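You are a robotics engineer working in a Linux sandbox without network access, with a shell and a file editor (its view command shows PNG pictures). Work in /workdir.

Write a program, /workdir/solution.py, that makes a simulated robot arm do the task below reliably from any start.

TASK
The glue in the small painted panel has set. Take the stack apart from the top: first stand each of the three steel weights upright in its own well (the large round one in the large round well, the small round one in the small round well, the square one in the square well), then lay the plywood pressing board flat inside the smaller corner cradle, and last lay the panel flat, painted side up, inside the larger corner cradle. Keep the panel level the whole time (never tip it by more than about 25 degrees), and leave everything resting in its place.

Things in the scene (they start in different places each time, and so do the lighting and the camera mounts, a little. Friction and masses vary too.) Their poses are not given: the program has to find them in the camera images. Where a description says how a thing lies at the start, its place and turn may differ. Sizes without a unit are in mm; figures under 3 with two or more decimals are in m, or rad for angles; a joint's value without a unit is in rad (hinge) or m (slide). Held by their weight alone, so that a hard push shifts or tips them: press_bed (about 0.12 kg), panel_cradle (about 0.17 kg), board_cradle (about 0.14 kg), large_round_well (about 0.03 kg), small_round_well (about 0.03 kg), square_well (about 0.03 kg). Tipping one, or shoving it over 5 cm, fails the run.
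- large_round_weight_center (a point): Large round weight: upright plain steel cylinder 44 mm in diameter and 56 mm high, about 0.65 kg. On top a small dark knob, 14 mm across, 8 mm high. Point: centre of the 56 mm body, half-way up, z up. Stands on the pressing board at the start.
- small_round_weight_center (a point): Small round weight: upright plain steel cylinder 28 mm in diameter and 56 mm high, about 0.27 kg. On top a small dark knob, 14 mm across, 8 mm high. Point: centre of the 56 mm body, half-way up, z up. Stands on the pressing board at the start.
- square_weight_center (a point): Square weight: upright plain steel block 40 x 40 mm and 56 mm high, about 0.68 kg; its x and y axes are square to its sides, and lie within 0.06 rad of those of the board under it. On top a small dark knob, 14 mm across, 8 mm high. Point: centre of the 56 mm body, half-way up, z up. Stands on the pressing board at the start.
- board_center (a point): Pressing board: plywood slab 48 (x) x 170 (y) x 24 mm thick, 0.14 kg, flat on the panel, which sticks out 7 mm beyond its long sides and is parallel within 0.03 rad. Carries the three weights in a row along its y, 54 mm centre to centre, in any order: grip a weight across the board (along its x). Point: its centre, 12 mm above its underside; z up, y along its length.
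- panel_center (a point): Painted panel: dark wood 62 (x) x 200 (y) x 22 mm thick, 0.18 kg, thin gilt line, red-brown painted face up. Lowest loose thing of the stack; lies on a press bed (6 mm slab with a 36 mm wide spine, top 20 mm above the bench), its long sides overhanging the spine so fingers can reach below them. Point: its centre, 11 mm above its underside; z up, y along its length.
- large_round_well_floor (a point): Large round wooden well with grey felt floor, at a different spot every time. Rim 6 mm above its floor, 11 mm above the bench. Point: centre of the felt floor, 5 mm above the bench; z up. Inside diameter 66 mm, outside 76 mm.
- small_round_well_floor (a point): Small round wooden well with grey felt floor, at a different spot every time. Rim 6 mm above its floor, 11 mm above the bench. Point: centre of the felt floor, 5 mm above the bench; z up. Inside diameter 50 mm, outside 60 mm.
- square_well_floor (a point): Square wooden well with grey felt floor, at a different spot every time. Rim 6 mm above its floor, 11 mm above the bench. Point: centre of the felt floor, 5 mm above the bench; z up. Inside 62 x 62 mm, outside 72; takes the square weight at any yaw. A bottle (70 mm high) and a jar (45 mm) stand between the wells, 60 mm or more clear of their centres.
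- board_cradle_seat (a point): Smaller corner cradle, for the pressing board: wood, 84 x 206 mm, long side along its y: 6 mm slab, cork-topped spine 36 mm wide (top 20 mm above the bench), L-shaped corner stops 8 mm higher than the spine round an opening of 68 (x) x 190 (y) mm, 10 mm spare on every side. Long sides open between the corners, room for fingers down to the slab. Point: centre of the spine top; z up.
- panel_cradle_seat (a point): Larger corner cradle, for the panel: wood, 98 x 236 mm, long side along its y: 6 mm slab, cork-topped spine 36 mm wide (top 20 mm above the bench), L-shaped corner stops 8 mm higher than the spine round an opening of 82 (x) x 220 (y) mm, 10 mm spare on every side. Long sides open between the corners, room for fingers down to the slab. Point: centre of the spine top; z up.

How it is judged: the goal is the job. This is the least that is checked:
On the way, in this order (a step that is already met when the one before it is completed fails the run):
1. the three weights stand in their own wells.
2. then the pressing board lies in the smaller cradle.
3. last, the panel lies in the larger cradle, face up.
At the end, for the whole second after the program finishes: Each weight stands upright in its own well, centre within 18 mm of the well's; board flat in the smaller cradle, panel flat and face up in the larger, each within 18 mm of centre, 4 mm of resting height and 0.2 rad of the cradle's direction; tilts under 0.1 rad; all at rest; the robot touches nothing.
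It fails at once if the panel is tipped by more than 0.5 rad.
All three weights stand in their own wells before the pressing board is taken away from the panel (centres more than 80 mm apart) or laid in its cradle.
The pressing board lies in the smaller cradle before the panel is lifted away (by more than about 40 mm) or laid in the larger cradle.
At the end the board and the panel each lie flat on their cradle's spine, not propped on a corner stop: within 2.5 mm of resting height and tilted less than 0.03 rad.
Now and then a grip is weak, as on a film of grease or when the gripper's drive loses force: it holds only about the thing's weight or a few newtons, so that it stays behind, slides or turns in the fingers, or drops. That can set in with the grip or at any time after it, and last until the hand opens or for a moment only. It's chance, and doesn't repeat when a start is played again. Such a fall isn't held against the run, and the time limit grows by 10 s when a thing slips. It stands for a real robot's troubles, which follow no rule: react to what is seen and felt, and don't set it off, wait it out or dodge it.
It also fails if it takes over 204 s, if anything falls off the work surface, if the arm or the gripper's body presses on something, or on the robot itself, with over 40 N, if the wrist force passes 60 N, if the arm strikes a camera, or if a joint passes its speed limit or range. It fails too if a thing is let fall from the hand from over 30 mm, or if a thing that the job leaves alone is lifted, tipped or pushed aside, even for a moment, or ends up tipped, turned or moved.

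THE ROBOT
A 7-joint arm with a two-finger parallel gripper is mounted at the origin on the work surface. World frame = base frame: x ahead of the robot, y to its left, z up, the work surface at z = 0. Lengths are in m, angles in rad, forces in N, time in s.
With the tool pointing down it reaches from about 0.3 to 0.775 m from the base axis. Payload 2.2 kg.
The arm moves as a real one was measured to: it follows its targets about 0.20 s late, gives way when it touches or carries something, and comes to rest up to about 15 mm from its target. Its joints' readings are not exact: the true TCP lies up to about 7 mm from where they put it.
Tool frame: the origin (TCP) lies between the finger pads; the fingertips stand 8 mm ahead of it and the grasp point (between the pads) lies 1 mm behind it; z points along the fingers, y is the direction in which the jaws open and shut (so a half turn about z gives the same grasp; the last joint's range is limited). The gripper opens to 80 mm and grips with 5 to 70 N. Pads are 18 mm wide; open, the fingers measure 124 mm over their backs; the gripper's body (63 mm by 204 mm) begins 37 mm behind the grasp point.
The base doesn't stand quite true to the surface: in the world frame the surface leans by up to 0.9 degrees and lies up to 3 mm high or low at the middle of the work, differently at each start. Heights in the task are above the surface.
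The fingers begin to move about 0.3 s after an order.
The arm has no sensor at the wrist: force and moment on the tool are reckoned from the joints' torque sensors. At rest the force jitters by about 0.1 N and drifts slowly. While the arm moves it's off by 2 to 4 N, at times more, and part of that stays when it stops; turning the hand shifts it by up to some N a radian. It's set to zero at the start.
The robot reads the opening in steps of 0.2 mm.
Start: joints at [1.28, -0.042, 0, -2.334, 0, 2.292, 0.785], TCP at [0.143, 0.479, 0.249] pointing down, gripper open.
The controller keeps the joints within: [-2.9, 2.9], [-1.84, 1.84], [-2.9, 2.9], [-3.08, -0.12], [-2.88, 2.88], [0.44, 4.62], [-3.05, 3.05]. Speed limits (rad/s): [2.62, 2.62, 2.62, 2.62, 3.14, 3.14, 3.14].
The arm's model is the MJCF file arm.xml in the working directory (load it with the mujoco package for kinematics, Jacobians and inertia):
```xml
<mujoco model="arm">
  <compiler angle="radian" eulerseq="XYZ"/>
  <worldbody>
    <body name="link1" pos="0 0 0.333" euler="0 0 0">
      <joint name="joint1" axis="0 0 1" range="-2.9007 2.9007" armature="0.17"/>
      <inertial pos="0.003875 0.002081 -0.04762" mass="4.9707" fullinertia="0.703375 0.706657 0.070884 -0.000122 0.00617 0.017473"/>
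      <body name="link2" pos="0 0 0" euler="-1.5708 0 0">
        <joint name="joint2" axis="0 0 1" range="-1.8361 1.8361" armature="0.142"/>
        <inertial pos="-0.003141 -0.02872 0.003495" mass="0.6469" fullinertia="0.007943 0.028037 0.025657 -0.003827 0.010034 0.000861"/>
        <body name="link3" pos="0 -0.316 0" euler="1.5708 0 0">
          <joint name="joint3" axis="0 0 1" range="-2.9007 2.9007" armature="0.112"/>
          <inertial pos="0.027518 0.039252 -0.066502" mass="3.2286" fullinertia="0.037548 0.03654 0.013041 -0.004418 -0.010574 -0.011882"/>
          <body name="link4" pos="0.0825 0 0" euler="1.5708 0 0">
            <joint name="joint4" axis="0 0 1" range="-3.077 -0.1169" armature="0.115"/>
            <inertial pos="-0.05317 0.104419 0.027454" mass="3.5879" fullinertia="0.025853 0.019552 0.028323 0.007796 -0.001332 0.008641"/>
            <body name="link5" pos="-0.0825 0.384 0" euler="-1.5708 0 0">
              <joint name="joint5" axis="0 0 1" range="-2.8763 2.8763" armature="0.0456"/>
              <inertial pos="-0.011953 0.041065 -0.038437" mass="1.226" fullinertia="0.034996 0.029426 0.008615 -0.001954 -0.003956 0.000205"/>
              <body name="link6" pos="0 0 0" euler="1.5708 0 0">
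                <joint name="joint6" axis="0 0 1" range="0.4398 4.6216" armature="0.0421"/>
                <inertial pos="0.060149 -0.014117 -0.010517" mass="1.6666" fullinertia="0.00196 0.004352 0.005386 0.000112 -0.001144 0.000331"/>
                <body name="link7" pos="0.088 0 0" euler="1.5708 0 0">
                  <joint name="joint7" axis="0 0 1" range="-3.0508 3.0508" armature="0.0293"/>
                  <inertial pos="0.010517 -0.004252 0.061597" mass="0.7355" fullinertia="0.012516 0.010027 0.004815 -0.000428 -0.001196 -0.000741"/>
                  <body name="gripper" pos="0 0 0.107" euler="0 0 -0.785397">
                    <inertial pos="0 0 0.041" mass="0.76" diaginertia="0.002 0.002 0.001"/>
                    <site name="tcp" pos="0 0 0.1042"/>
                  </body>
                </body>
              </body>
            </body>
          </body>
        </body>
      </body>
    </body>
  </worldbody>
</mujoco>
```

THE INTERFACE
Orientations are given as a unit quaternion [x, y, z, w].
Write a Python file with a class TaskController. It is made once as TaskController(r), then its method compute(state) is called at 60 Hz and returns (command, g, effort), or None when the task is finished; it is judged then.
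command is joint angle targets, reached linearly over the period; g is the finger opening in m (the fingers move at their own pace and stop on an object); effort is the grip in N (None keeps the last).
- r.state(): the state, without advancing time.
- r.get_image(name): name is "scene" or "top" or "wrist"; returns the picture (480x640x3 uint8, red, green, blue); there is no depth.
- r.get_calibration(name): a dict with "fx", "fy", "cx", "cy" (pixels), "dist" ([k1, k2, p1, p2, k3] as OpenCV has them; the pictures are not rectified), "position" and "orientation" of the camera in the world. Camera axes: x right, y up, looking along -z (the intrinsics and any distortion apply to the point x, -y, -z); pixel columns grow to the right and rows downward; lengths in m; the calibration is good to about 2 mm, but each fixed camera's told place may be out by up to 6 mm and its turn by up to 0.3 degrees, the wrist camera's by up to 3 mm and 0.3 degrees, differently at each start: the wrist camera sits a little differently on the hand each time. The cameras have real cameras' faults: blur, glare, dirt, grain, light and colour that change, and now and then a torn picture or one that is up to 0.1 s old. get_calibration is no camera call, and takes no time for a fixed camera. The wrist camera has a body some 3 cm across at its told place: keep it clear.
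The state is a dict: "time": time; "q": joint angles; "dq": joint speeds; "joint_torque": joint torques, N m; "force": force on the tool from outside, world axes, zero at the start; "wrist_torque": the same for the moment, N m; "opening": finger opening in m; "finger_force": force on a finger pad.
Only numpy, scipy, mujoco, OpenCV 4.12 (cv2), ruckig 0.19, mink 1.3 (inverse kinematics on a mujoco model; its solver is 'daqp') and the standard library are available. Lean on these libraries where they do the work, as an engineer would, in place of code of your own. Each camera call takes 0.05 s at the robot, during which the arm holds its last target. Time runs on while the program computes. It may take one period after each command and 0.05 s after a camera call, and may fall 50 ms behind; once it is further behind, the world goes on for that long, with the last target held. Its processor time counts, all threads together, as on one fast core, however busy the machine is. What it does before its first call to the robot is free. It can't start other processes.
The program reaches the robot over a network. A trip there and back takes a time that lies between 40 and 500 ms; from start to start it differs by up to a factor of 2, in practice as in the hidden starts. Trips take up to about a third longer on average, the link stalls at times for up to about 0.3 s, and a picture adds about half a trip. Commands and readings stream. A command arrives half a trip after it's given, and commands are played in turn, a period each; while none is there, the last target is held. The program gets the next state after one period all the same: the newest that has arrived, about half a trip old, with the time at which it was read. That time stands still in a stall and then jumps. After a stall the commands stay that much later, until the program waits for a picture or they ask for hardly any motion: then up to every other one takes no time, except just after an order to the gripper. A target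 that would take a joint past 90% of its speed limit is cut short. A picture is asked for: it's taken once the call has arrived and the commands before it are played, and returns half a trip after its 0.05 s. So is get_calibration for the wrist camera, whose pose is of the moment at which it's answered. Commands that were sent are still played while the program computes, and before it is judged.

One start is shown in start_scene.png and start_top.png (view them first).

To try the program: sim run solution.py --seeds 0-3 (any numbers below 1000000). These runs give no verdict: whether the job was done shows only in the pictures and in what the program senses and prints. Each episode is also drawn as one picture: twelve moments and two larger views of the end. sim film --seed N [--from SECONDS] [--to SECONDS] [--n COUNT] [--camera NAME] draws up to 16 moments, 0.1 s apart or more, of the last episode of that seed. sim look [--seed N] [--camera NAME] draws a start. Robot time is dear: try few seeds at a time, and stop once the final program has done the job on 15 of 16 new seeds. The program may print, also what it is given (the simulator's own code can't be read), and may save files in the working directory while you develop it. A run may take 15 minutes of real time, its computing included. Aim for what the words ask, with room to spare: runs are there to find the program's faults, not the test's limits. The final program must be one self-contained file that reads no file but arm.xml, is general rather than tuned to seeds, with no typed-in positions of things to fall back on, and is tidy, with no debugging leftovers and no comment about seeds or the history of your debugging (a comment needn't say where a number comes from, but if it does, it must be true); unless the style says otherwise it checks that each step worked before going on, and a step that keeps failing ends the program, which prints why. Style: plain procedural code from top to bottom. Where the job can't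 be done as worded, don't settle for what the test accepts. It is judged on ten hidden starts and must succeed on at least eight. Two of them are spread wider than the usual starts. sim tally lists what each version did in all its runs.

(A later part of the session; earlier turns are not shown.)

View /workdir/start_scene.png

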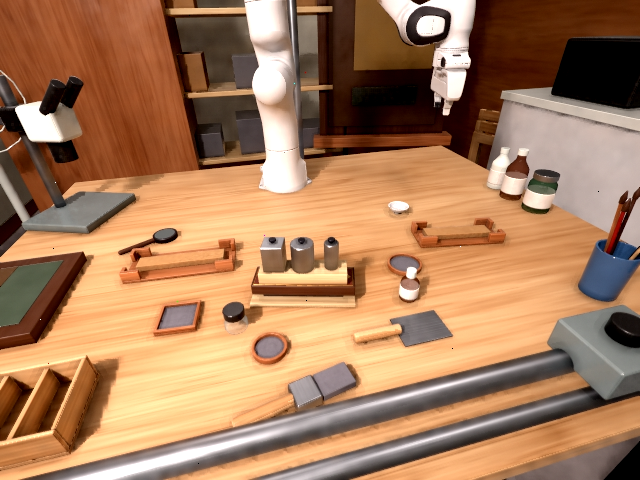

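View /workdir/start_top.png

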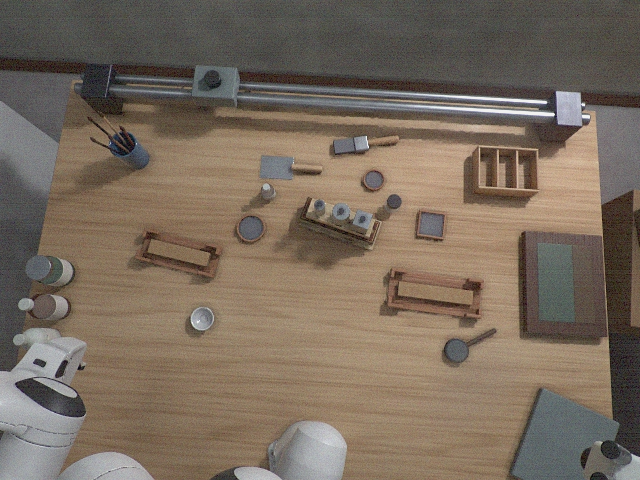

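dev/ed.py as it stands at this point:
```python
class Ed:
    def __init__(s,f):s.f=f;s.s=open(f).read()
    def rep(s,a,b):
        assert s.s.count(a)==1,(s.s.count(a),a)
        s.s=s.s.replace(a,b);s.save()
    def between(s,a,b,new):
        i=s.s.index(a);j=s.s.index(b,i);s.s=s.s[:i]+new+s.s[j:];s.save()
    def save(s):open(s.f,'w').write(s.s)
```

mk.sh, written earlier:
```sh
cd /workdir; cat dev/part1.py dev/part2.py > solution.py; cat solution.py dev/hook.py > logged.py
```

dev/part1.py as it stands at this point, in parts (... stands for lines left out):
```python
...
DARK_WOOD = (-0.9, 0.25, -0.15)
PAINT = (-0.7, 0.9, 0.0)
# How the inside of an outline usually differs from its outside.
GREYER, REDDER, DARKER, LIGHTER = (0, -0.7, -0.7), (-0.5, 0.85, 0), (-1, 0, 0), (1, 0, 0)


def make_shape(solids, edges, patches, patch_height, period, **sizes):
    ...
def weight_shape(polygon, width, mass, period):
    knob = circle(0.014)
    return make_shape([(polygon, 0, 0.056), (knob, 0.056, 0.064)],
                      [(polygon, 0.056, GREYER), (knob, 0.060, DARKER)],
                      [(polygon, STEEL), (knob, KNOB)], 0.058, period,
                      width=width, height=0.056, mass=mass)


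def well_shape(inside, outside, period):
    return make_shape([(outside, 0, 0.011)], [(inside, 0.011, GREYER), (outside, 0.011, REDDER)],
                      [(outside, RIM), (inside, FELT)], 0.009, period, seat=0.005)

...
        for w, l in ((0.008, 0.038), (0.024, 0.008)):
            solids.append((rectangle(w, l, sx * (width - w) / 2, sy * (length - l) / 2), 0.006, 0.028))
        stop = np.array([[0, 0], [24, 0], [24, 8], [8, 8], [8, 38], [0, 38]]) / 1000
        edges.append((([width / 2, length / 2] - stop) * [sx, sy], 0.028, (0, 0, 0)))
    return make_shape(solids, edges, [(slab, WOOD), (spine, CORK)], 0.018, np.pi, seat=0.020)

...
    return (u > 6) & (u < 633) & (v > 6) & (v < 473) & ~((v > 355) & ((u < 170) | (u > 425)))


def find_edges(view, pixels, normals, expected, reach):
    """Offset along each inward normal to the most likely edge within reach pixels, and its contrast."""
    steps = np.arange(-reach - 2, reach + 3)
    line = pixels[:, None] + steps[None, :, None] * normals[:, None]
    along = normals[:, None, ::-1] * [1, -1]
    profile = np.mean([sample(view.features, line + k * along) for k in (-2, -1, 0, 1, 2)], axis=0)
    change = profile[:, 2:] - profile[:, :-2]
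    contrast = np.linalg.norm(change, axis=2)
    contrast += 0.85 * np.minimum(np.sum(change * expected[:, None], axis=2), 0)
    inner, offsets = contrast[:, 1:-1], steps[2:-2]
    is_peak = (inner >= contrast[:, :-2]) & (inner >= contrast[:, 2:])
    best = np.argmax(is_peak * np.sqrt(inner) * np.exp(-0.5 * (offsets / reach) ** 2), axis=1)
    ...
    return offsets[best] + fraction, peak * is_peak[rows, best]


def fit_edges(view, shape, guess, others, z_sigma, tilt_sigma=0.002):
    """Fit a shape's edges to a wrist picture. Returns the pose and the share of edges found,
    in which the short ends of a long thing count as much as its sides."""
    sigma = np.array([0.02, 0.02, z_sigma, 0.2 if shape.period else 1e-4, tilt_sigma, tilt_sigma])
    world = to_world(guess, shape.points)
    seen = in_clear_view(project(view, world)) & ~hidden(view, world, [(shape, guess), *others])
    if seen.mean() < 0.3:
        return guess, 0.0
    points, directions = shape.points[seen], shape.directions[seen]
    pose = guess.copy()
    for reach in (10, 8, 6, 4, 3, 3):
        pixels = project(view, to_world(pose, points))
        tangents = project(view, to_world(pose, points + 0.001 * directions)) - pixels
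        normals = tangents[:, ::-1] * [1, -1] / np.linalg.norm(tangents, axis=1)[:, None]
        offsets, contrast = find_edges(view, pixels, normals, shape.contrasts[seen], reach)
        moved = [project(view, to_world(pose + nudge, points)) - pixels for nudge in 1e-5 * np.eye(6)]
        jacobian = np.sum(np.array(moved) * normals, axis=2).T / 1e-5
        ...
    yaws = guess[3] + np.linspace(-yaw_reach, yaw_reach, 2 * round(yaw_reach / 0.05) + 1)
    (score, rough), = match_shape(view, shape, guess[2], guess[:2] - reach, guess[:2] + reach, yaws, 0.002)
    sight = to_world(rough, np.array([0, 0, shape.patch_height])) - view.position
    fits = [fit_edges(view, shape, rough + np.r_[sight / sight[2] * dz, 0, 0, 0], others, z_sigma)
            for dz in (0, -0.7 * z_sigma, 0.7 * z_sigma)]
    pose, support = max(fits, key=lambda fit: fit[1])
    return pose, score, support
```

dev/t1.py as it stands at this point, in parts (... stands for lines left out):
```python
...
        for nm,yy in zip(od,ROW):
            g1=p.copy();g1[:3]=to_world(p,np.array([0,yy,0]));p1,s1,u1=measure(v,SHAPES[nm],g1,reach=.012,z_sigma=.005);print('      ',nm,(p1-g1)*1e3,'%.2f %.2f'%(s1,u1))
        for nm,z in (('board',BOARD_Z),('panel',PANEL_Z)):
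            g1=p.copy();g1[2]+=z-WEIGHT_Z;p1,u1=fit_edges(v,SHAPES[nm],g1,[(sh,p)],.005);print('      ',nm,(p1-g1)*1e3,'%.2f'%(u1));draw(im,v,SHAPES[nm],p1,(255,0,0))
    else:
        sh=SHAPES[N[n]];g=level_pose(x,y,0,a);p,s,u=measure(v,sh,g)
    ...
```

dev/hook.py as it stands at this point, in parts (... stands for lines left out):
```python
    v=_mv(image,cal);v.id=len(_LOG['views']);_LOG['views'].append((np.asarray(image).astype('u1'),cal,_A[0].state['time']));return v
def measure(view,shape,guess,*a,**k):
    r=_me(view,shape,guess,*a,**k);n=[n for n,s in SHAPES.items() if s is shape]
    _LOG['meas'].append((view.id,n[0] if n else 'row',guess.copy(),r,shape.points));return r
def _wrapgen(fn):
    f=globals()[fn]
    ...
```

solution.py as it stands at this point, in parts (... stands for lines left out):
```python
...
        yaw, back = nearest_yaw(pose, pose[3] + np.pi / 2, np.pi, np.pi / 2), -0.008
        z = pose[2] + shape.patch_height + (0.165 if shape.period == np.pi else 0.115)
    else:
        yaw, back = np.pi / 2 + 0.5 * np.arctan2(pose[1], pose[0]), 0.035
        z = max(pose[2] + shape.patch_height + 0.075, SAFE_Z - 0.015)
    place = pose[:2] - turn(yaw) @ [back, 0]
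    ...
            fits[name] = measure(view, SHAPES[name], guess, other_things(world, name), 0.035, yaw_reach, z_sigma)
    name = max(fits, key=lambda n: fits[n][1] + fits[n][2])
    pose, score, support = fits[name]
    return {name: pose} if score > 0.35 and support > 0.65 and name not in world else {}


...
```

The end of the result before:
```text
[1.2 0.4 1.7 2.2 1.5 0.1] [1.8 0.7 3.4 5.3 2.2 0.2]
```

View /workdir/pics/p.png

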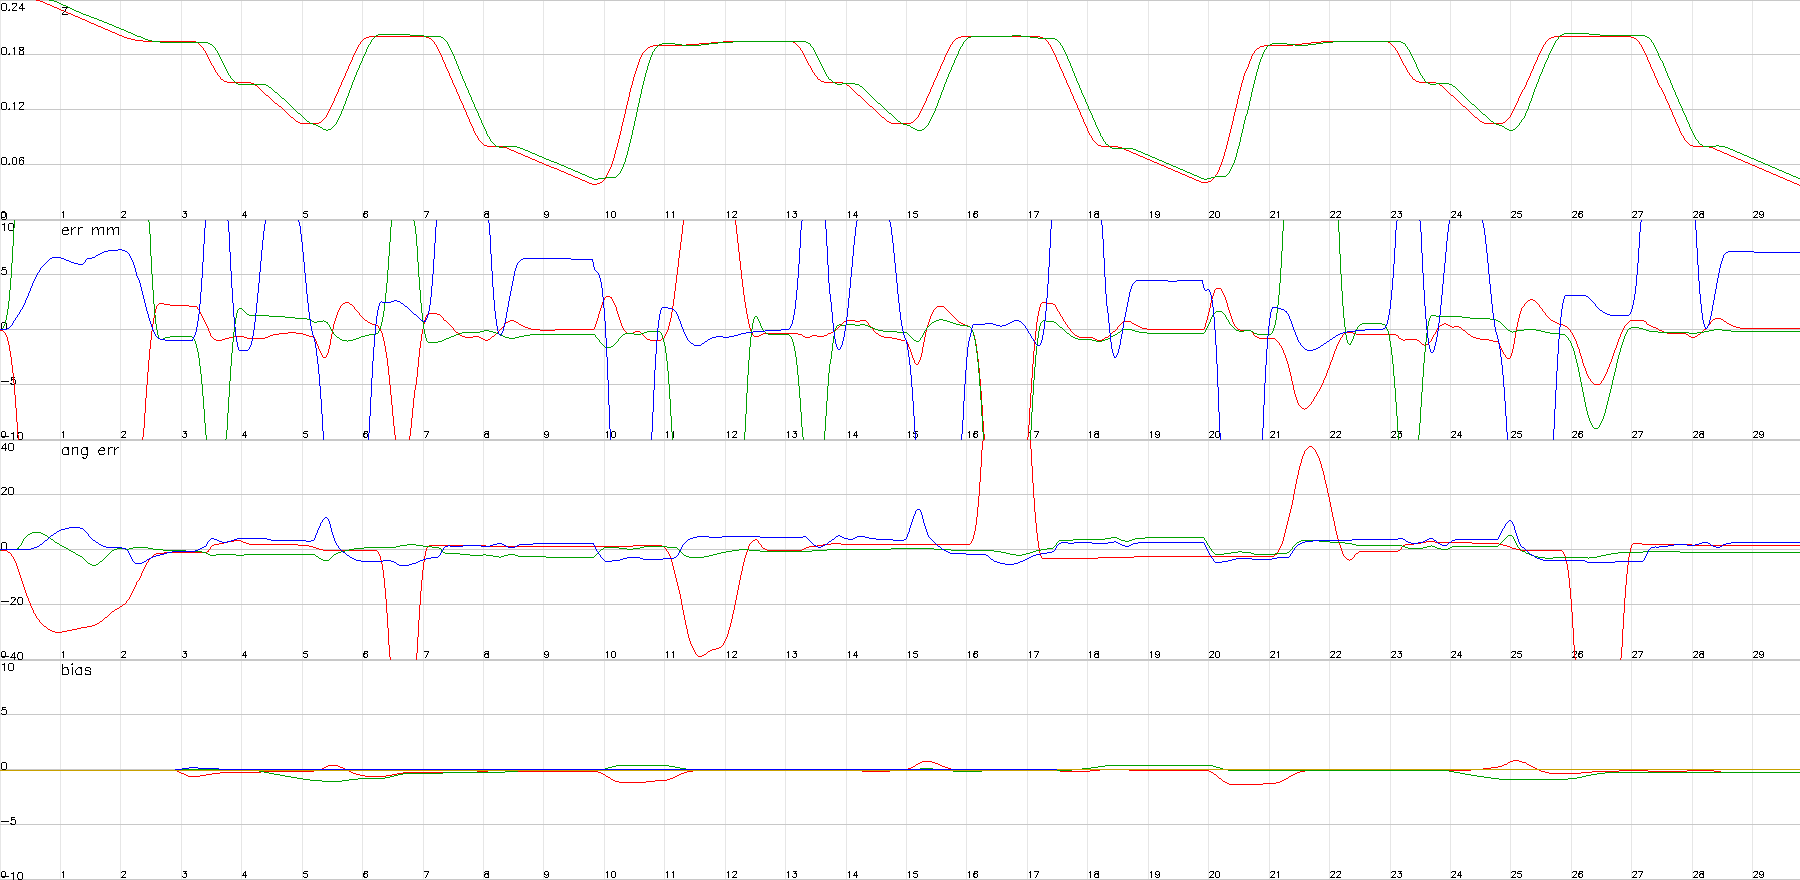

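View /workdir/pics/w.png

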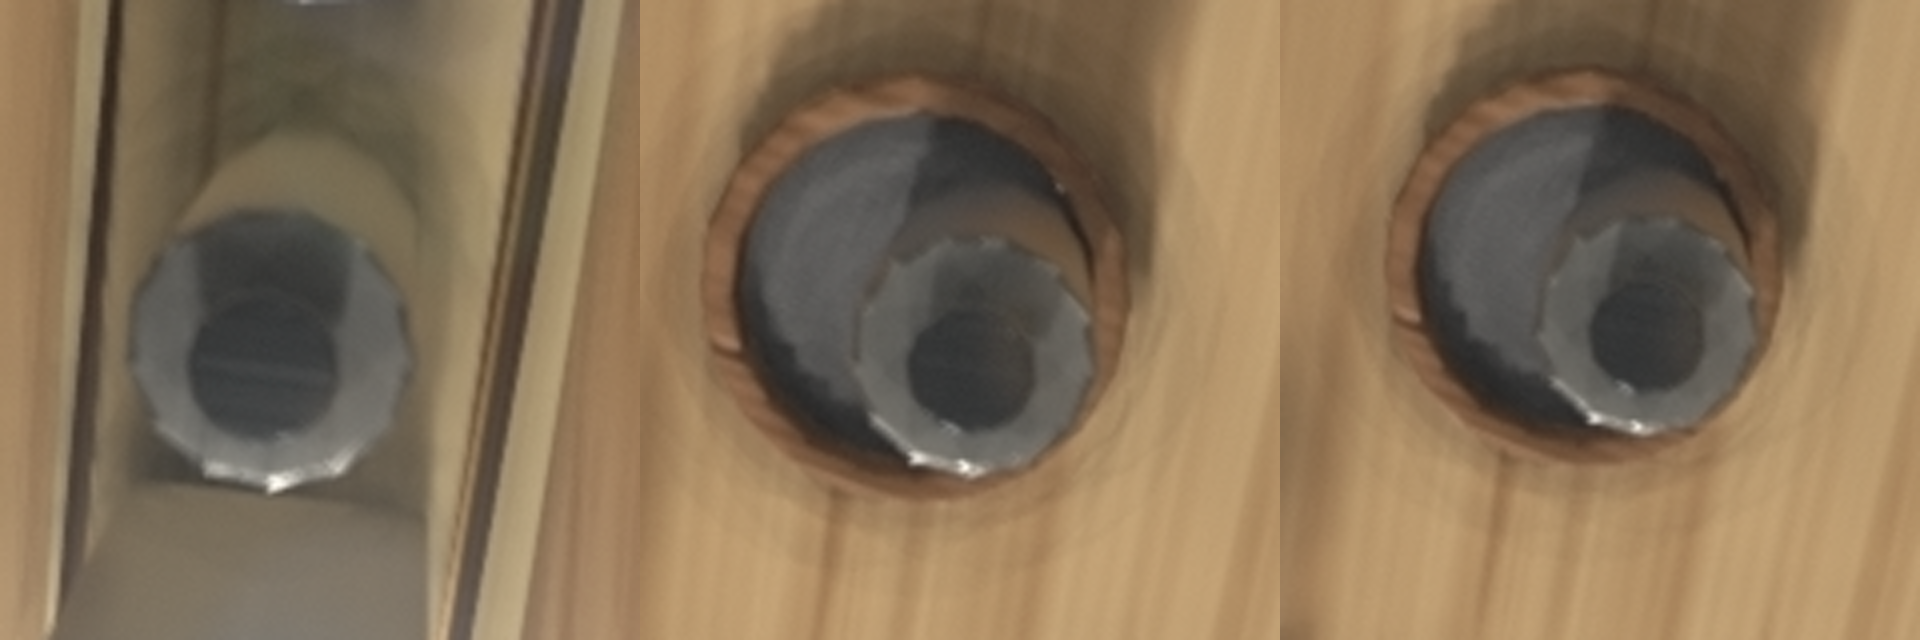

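```bash
cd /workdir; python - <<'E'
import sys;sys.path.insert(0,'dev')
from ed import Ed
e=Ed('dev/part1.py')
e.rep("[(inside, 0.011, GREYER), (outside, 0.011, REDDER)]","[(inside, 0.011, LESS_RED), (outside, 0.011, EITHER)]")
e.rep("0.028, (0, 0, 0)))","0.028, EITHER))")
e.rep('''GREYER, REDDER, DARKER, LIGHTER = (0, -0.7, -0.7), (-0.5, 0.85, 0), (-1, 0, 0), (1, 0, 0)
''','''GREYER, REDDER, LESS_RED = (0, -0.7, -0.7), (-0.5, 0.85, 0), (0, -1, 0)
DARKER, LIGHTER, EITHER = (-1, 0, 0), (1, 0, 0), (0, 0, 0)
''')
e.rep("[(polygon, 0.056, GREYER), (knob, 0.060, DARKER)]","[(0.985 * polygon, 0.056, GREYER), (knob, 0.061, DARKER)]")
e.between("def find_edges","def find_edges",'''def visible_edges(view, shape, pose, others):
    world = to_world(pose, shape.points)
    return in_clear_view(project(view, world)) & ~hidden(view, world, [(shape, pose), *others])


def edge_normals(view, pose, points, directions):
    """Pixels of a shape's edge points, and the inward normals there."""
    pixels = project(view, to_world(pose, points))
    tangents = project(view, to_world(pose, points + 0.001 * directions)) - pixels
    return pixels, tangents[:, ::-1] * [1, -1] / (np.linalg.norm(tangents, axis=1)[:, None] + 1e-9)


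def edge_contrast(change, expected):
    """Size of a change of features across an edge, discounted if it goes the wrong way."""
    return np.linalg.norm(change, axis=-1) + 0.85 * np.minimum(np.sum(change * expected, axis=-1), 0)


def slide_outline(view, shape, guess, reach):
    """The sideways shift of a shape that lays most of its outline on edges of the picture."""
    grid = np.arange(-reach, reach, 0.001)
    shifts = np.array(list(itertools.product(grid, grid, [0.0])))
    keep = slice(None, None, max(1, len(shape.points) // 60))
    _, normals = edge_normals(view, guess, shape.points[keep], shape.directions[keep])
    pixels = project(view, to_world(guess, shape.points[keep]) + shifts[:, None])
    smooth = cv2.GaussianBlur(view.features, (0, 0), 1.0)
    change = sample(smooth, pixels + 2 * normals) - sample(smooth, pixels - 2 * normals)
    contrast = edge_contrast(change, shape.contrasts[keep])
    return guess + np.r_[shifts[np.argmax(np.mean(contrast / (contrast + 0.2), axis=1))], 0, 0, 0]


''')
e.between("    change = profile[:, 2:]","    inner, offsets","    contrast = edge_contrast(profile[:, 2:] - profile[:, :-2], expected[:, None])\n")
e.rep('''    world = to_world(guess, shape.points)
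    seen = in_clear_view(project(view, world)) & ~hidden(view, world, [(shape, guess), *others])
''','''    seen = visible_edges(view, shape, guess, others)
''')
e.between('''        pixels = project(view, to_world(pose, points))
        tangents''',"        offsets, contrast","        pixels, normals = edge_normals(view, pose, points, directions)\n")
e.rep("z_sigma, tilt_sigma=0.002):","z_sigma, reaches, tilt_sigma=0.002):")
e.rep("for reach in (10, 8, 6, 4, 3, 3):","for reach in reaches:")
e.rep('''others, z_sigma)
            for dz in (0, -0.7 * z_sigma, 0.7 * z_sigma)]
''','''others, z_sigma,
                      (10, 8, 6, 4, 3, 3)) for dz in (0, -0.7 * z_sigma, 0.7 * z_sigma)]
    for start in (guess, fits[0][0]):
        centred = np.r_[guess[:2], start[2:]]
        fits.append(fit_edges(view, shape, slide_outline(view, shape, centred, min(reach, 0.02)), others, z_sigma,
                              (4, 3, 3)))
''')
e=Ed('dev/part2.py')
e.rep("np.arctan2(pose[1], pose[0]), 0.035","np.arctan2(pose[1], pose[0]), 0.0 if shape.patch_height > 0.03 else 0.035")
e.rep("score > 0.35 and support > 0.65","score > 0.35 and support > 0.6")
s=open('dev/t1.py').read().replace("[(sh,p)],.005)","[(sh,p)],.005,(8,6,4,3))");open('dev/t1.py','w').write(s)
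e=Ed('dev/hook.py')
e.rep("r,shape.points));","r,shape.points,a,k));")
e=Ed('dev/show.py');e.rep("pts=max","pts,*_=max")
E
sh dev/mk.sh; OMP_NUM_THREADS=1 python dev/t1.py | grep -v "^   "; sim run logged.py --seeds 2;python dev/show.py 72316
```

View /workdir/pics/m.png

View /workdir/pics/p.png

```text
81943 large [-0.2 -6.   2.3 -0.  -0.   0. ] 0.81 0.78  0.10s [52.6 41.6 68.2 50.6]
81943 pc [  3.2  -7.4   9.1 -18.5  -0.2  -0.2] 0.59 0.88  0.27s [42.9 22.7]
81943 bc [ 4.3  0.9  7.8  7.8 -0.1  0.1] 0.70 0.90  0.17s [66.7 57.4]
81943 small [  1.8 -10.5  -3.7   0.   -0.    0. ] 0.72 0.80  0.13s [33.9 35.2 31.7 32.1]
81943 square [ 1.7 -9.5 -0.1 49.4 -0.  -0. ] 0.76 0.83  0.19s [67.5 53.1 45.7 28.9]
81943 stack [ 0.6 -9.1  4.2 44.6 -0.   0. ] 0.42 0.81  1.32s []
79337 stack [  8.   -9.2   6.1 -15.8   0.   -0. ] 0.79 0.75  1.21s []
79337 square [ 12.  -10.5   2.1 -16.2   0.   -0. ] 0.89 0.95  0.12s [77.9 46.9 50.7 28.9]
79337 large [  9.3 -14.    1.6  -0.    0.   -0. ] 0.88 0.89  0.08s [59.5 64.3 76.1 47.7]
79337 bc [  9.6 -14.2   5.7  14.4  -0.   -0. ] 0.63 0.82  0.16s [57.4 59.3]
79337 small [  8.2 -18.9  -5.2  -0.    0.    0. ] 0.85 0.86  0.08s [55.  43.8 49.2 33.1]
79337 pc [ 10.  -21.3   6.7 -41.5  -0.   -0.3] 0.67 0.97  0.18s [52.5 54.7]
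72316 pc [-1.1 -1.7  5.8 26.3 -0.2  0.3] 0.54 0.78  0.18s [46.7 38.8]
72316 small [ 0.4 -6.9  4.2 -0.  -0.   0. ] 0.85 0.91  0.08s [56.3 35.2 50.8 28.5]
72316 large [-0.1 -8.1  2.1  0.  -0.  -0. ] 0.84 0.88  0.08s [56.  35.4 75.5 34.5]
72316 stack [-1.2 -6.2  2.   4.9  0.   0. ] 0.60 0.76  0.98s []
72316 square [ 1.2 -8.9 -0.5 92.8  0.  -0. ] 0.85 0.93  0.12s [76.  45.5 51.9 29.2]
72316 bc [  0.6 -13.3  -1.5 -40.5  -0.1   0. ] 0.58 0.96  0.17s [47.2 52.4]
63913 bc [18.9  2.  -1.5  0.4 -0.1 -0. ] 0.58 0.88  0.16s [47.8 52.7]
63913 square [ 20.   -4.3  -5.1 -52.7  -0.   -0. ] 0.85 0.89  0.12s [75.8 46.8 50.9 39.4]
63913 large [18.  -7.1  0.3  0.  -0.  -0. ] 0.87 0.86  0.08s [59.5 61.  77.1 47. ]
63913 stack [12.  -4.8 -0.7 14.9 -0.   0. ] 0.62 0.85  0.99s []
63913 small [ 14.7 -11.1  -6.4   0.   -0.   -0. ] 0.84 0.89  0.08s [63.  39.5 56.3 33.2]
63913 pc [ 14.5  -9.8   2.4 -49.7  -0.4  -0.4] 0.49 0.92  0.17s [39.4 45.8]
seed 2: ran (107.12 s, 6.02 s of it while the program computed)
  peaks (forces smoothed over 0.04 s; joint_speed as a share of its limit): {'wrist_N': 10.39, 'joint_speed': 0.55}
  printed:
    data/run_72316.pkl
     33.1 s: the small weight rests in the small well
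     46.8 s: the square weight rests in the square well
     76.1 s: the large weight rests in the large well
     90.3 s: the board rests in the board cradle
    105.3 s: the panel rests in the panel cradle
    done
seed 2 drawn, picture: /workdir/pics/film_23_2.png
1 run
 2   3.8 panel cradle   [ 359.8  413.1    6.1 -184.9   -0.1    0.5] d [-0.2 -1.9  6.1 24.5] 0.55 0.81 0.47/0.38 0.55/0.81
 3   6.5 row            [ 449.1   20.4   67.8 -101.9    0.     0. ] d [-0.9 -7.1 -4.3  2.9] 0.58 0.79 0.56/0.53 0.49/0.41 0.52/0.42 0.52/0.53 0.50/0.53 0.58/0.79
 4   9.5 board cradle   [ 339.7 -343.6   -0.8 -146.4   -0.1    0. ] d [ -0.3 -13.6  -6.9 -41.7] 0.60 0.97 0.60/0.97 0.50/0.51
 5  12.0 square well    [ 516.5 -162.8    0.4 -164.7   -0.     0. ] d [-0.5 -8.8 -0.1 97.1] 0.86 0.89 0.77/0.42 0.52/0.22 0.86/0.89
 6  15.0 large well     [576.3  35.5   1.6   0.    0.    0. ] d [ 2.3 -8.5 -1.2  0. ] 0.88 0.88 0.88/0.88 0.59/0.39 0.79/0.39
 7  17.7 small well     [670.4 243.5   3.1   0.   -0.    0. ] d [ 0.4 -7.5 -1.3  0. ] 0.85 0.88 0.56/0.21 0.85/0.88 0.53/0.26
 8  20.3 small weight   [449.3  21.2  66.2  -0.    0.    0. ] d [  0.2   0.8  -1.6 101.9] 0.68 0.78 
 9  33.1 small weight   [676.7 244.6   8.   -0.    0.    0. ] d [ 6.2  1.1 -0.1 -0. ] 0.51 0.85 
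10  35.3 square weight  [443.7 -33.   67.5 -62.6  -0.    0. ] d [ 0.1  0.3 -0.3 39.3] 0.76 0.92 
11  46.8 square weight  [ 520.3 -163.6    5.  -158.    -0.     0. ] d [ 3.8 -0.8 -0.3  6.7] 0.57 0.67 
12  49.0 large weight   [454.2  75.4  66.3  -0.   -0.    0. ] d [ -0.3   1.2  -1.5 101.9] 0.71 0.92 
13  61.9 large weight   [586.4  32.5   6.5   0.    0.    0. ] d [10.2 -3.  -0.1 -0. ] 0.54 0.97 
14  76.1 large weight   [582.9  30.1   6.5   0.    0.    0. ] d [ 6.6 -5.4 -0.1 -0. ] 0.56 0.92 
15  77.9 board          [ 449.5   21.5   44.6 -112.5   -0.     0. ] d [  0.4   1.    0.8 -10.7] 0.58 0.94 
16  90.3 board          [ 340.6 -345.1   19.6 -138.4    0.    -0. ] d [ 0.8 -1.5  0.4  8. ] 0.58 1.00 
17  92.7 panel          [ 450.2   19.1   22.1 -125.9   -0.     0. ] d [  1.1  -1.3   0.3 -24. ] 0.71 1.00 
18 105.3 panel          [ 361.2  412.    24.1 -188.2   -0.1    0.5] d [ 1.4 -1.1 -2.  -3.3] 0.59 0.58 
20.3 grip ['small weight', array([ 449.3,   21.2,  105.2, 1468.9,    0. ,    0. ])] hand [ 448.    20.3  200.9 1595.5    0.     1.2]
23.8 carry ['small weight', array([ 449.3,   21.2,  105.2, 1468.9,    0. ,    0. ]), array([ 670.4,  243.5,   47.1, 1570.8,    0. ,    0. ])] hand [ 449.    20.8  104.9 1470.     0.3    3.3]
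29.7 let_go ['small weight'] hand [ 672.5  244.    48.2 1573.2   -4.6    2.1]
35.3 grip ['square weight', array([ 443.7,  -33. ,  106.5, 1508.2,    0. ,    0. ])] hand [ 443.4  -32.4  200.2 1532.6   -0.1   -0.8]
39.0 carry ['square weight', array([ 443.7,  -33. ,  106.5, 1508.2,    0. ,    0. ]), array([ 516.5, -162.8,   44.4, 1406.1,    0. ,    0. ])] hand [ 443.5  -32.9  106.2 1511.6   -0.     2.7]
43.7 let_go ['square weight'] hand [ 518.4 -163.1   44.4 1405.2   -1.     0.3]
49.0 grip ['large weight', array([ 454.2,   75.4,  105.3, 1468.9,    0. ,    0. ])] hand [ 457.1   73.6  202.  1652.9   -0.1   -5.2]
52.4 carry ['large weight', array([ 454.2,   75.4,  105.3, 1468.9,    0. ,    0. ]), array([576.3,  35.5,  45.6, 523.6,   0. ,   0. ])] hand [ 453.9   75.1  104.9 1469.2   -0.1    3.4]
57.6 let_go ['large weight'] hand [578.6  35.8  44.4 522.9  -0.8  -0.2]
61.9 grip ['large weight', array([586.4,  32.5,  45.5, 785.4,   0. ,   0. ])] hand [ 575.8   36.2  175.8 1605.8   -0.4    0.8]
66.8 carry ['large weight', array([586.4,  32.5,  45.5, 785.4,   0. ,   0. ]), array([576.3,  35.5,  45.6, 523.6,   0. ,   0. ])] hand [587.1  34.1  46.  786.5   1.4   2.9]
71.9 let_go ['large weight'] hand [578.5  35.4  45.9 523.3  -0.7   1.4]
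77.9 grip ['board', array([ 449.5,   21.5,   59.6, 1458.3,    0. ,    0. ])] hand [ 449.7   27.7  235.  1470.8   -0.    -3.9]
81.6 carry ['board', array([ 449.5,   21.5,   59.6, 1458.3,    0. ,    0. ]), array([ 339.7, -343.6,   34.2, 1424.4,    0. ,    0. ])] hand [ 450.    22.1   60.  1457.6   -0.5    2.8]
87.0 let_go ['board'] hand [ 340.7 -344.3   34.1 1424.    -0.6   -0.2]
92.7 grip ['panel', array([ 450.2,   19.1,   35.1, 1444.9,    0. ,    0. ])] hand [ 451.2   28.3  209.4 1470.     0.4   -1.7]
96.4 carry ['panel', array([ 450.2,   19.1,   35.1, 1444.9,    0. ,    0. ]), array([ 359.8,  413.1,   39.1, 1385.9,    0. ,    0. ])] hand [ 450.6   19.7   35.5 1447.8   -0.8    3.1]
102.0 let_go ['panel'] hand [ 360.8  414.1   39.9 1387.5   -3.5    1.8]
```

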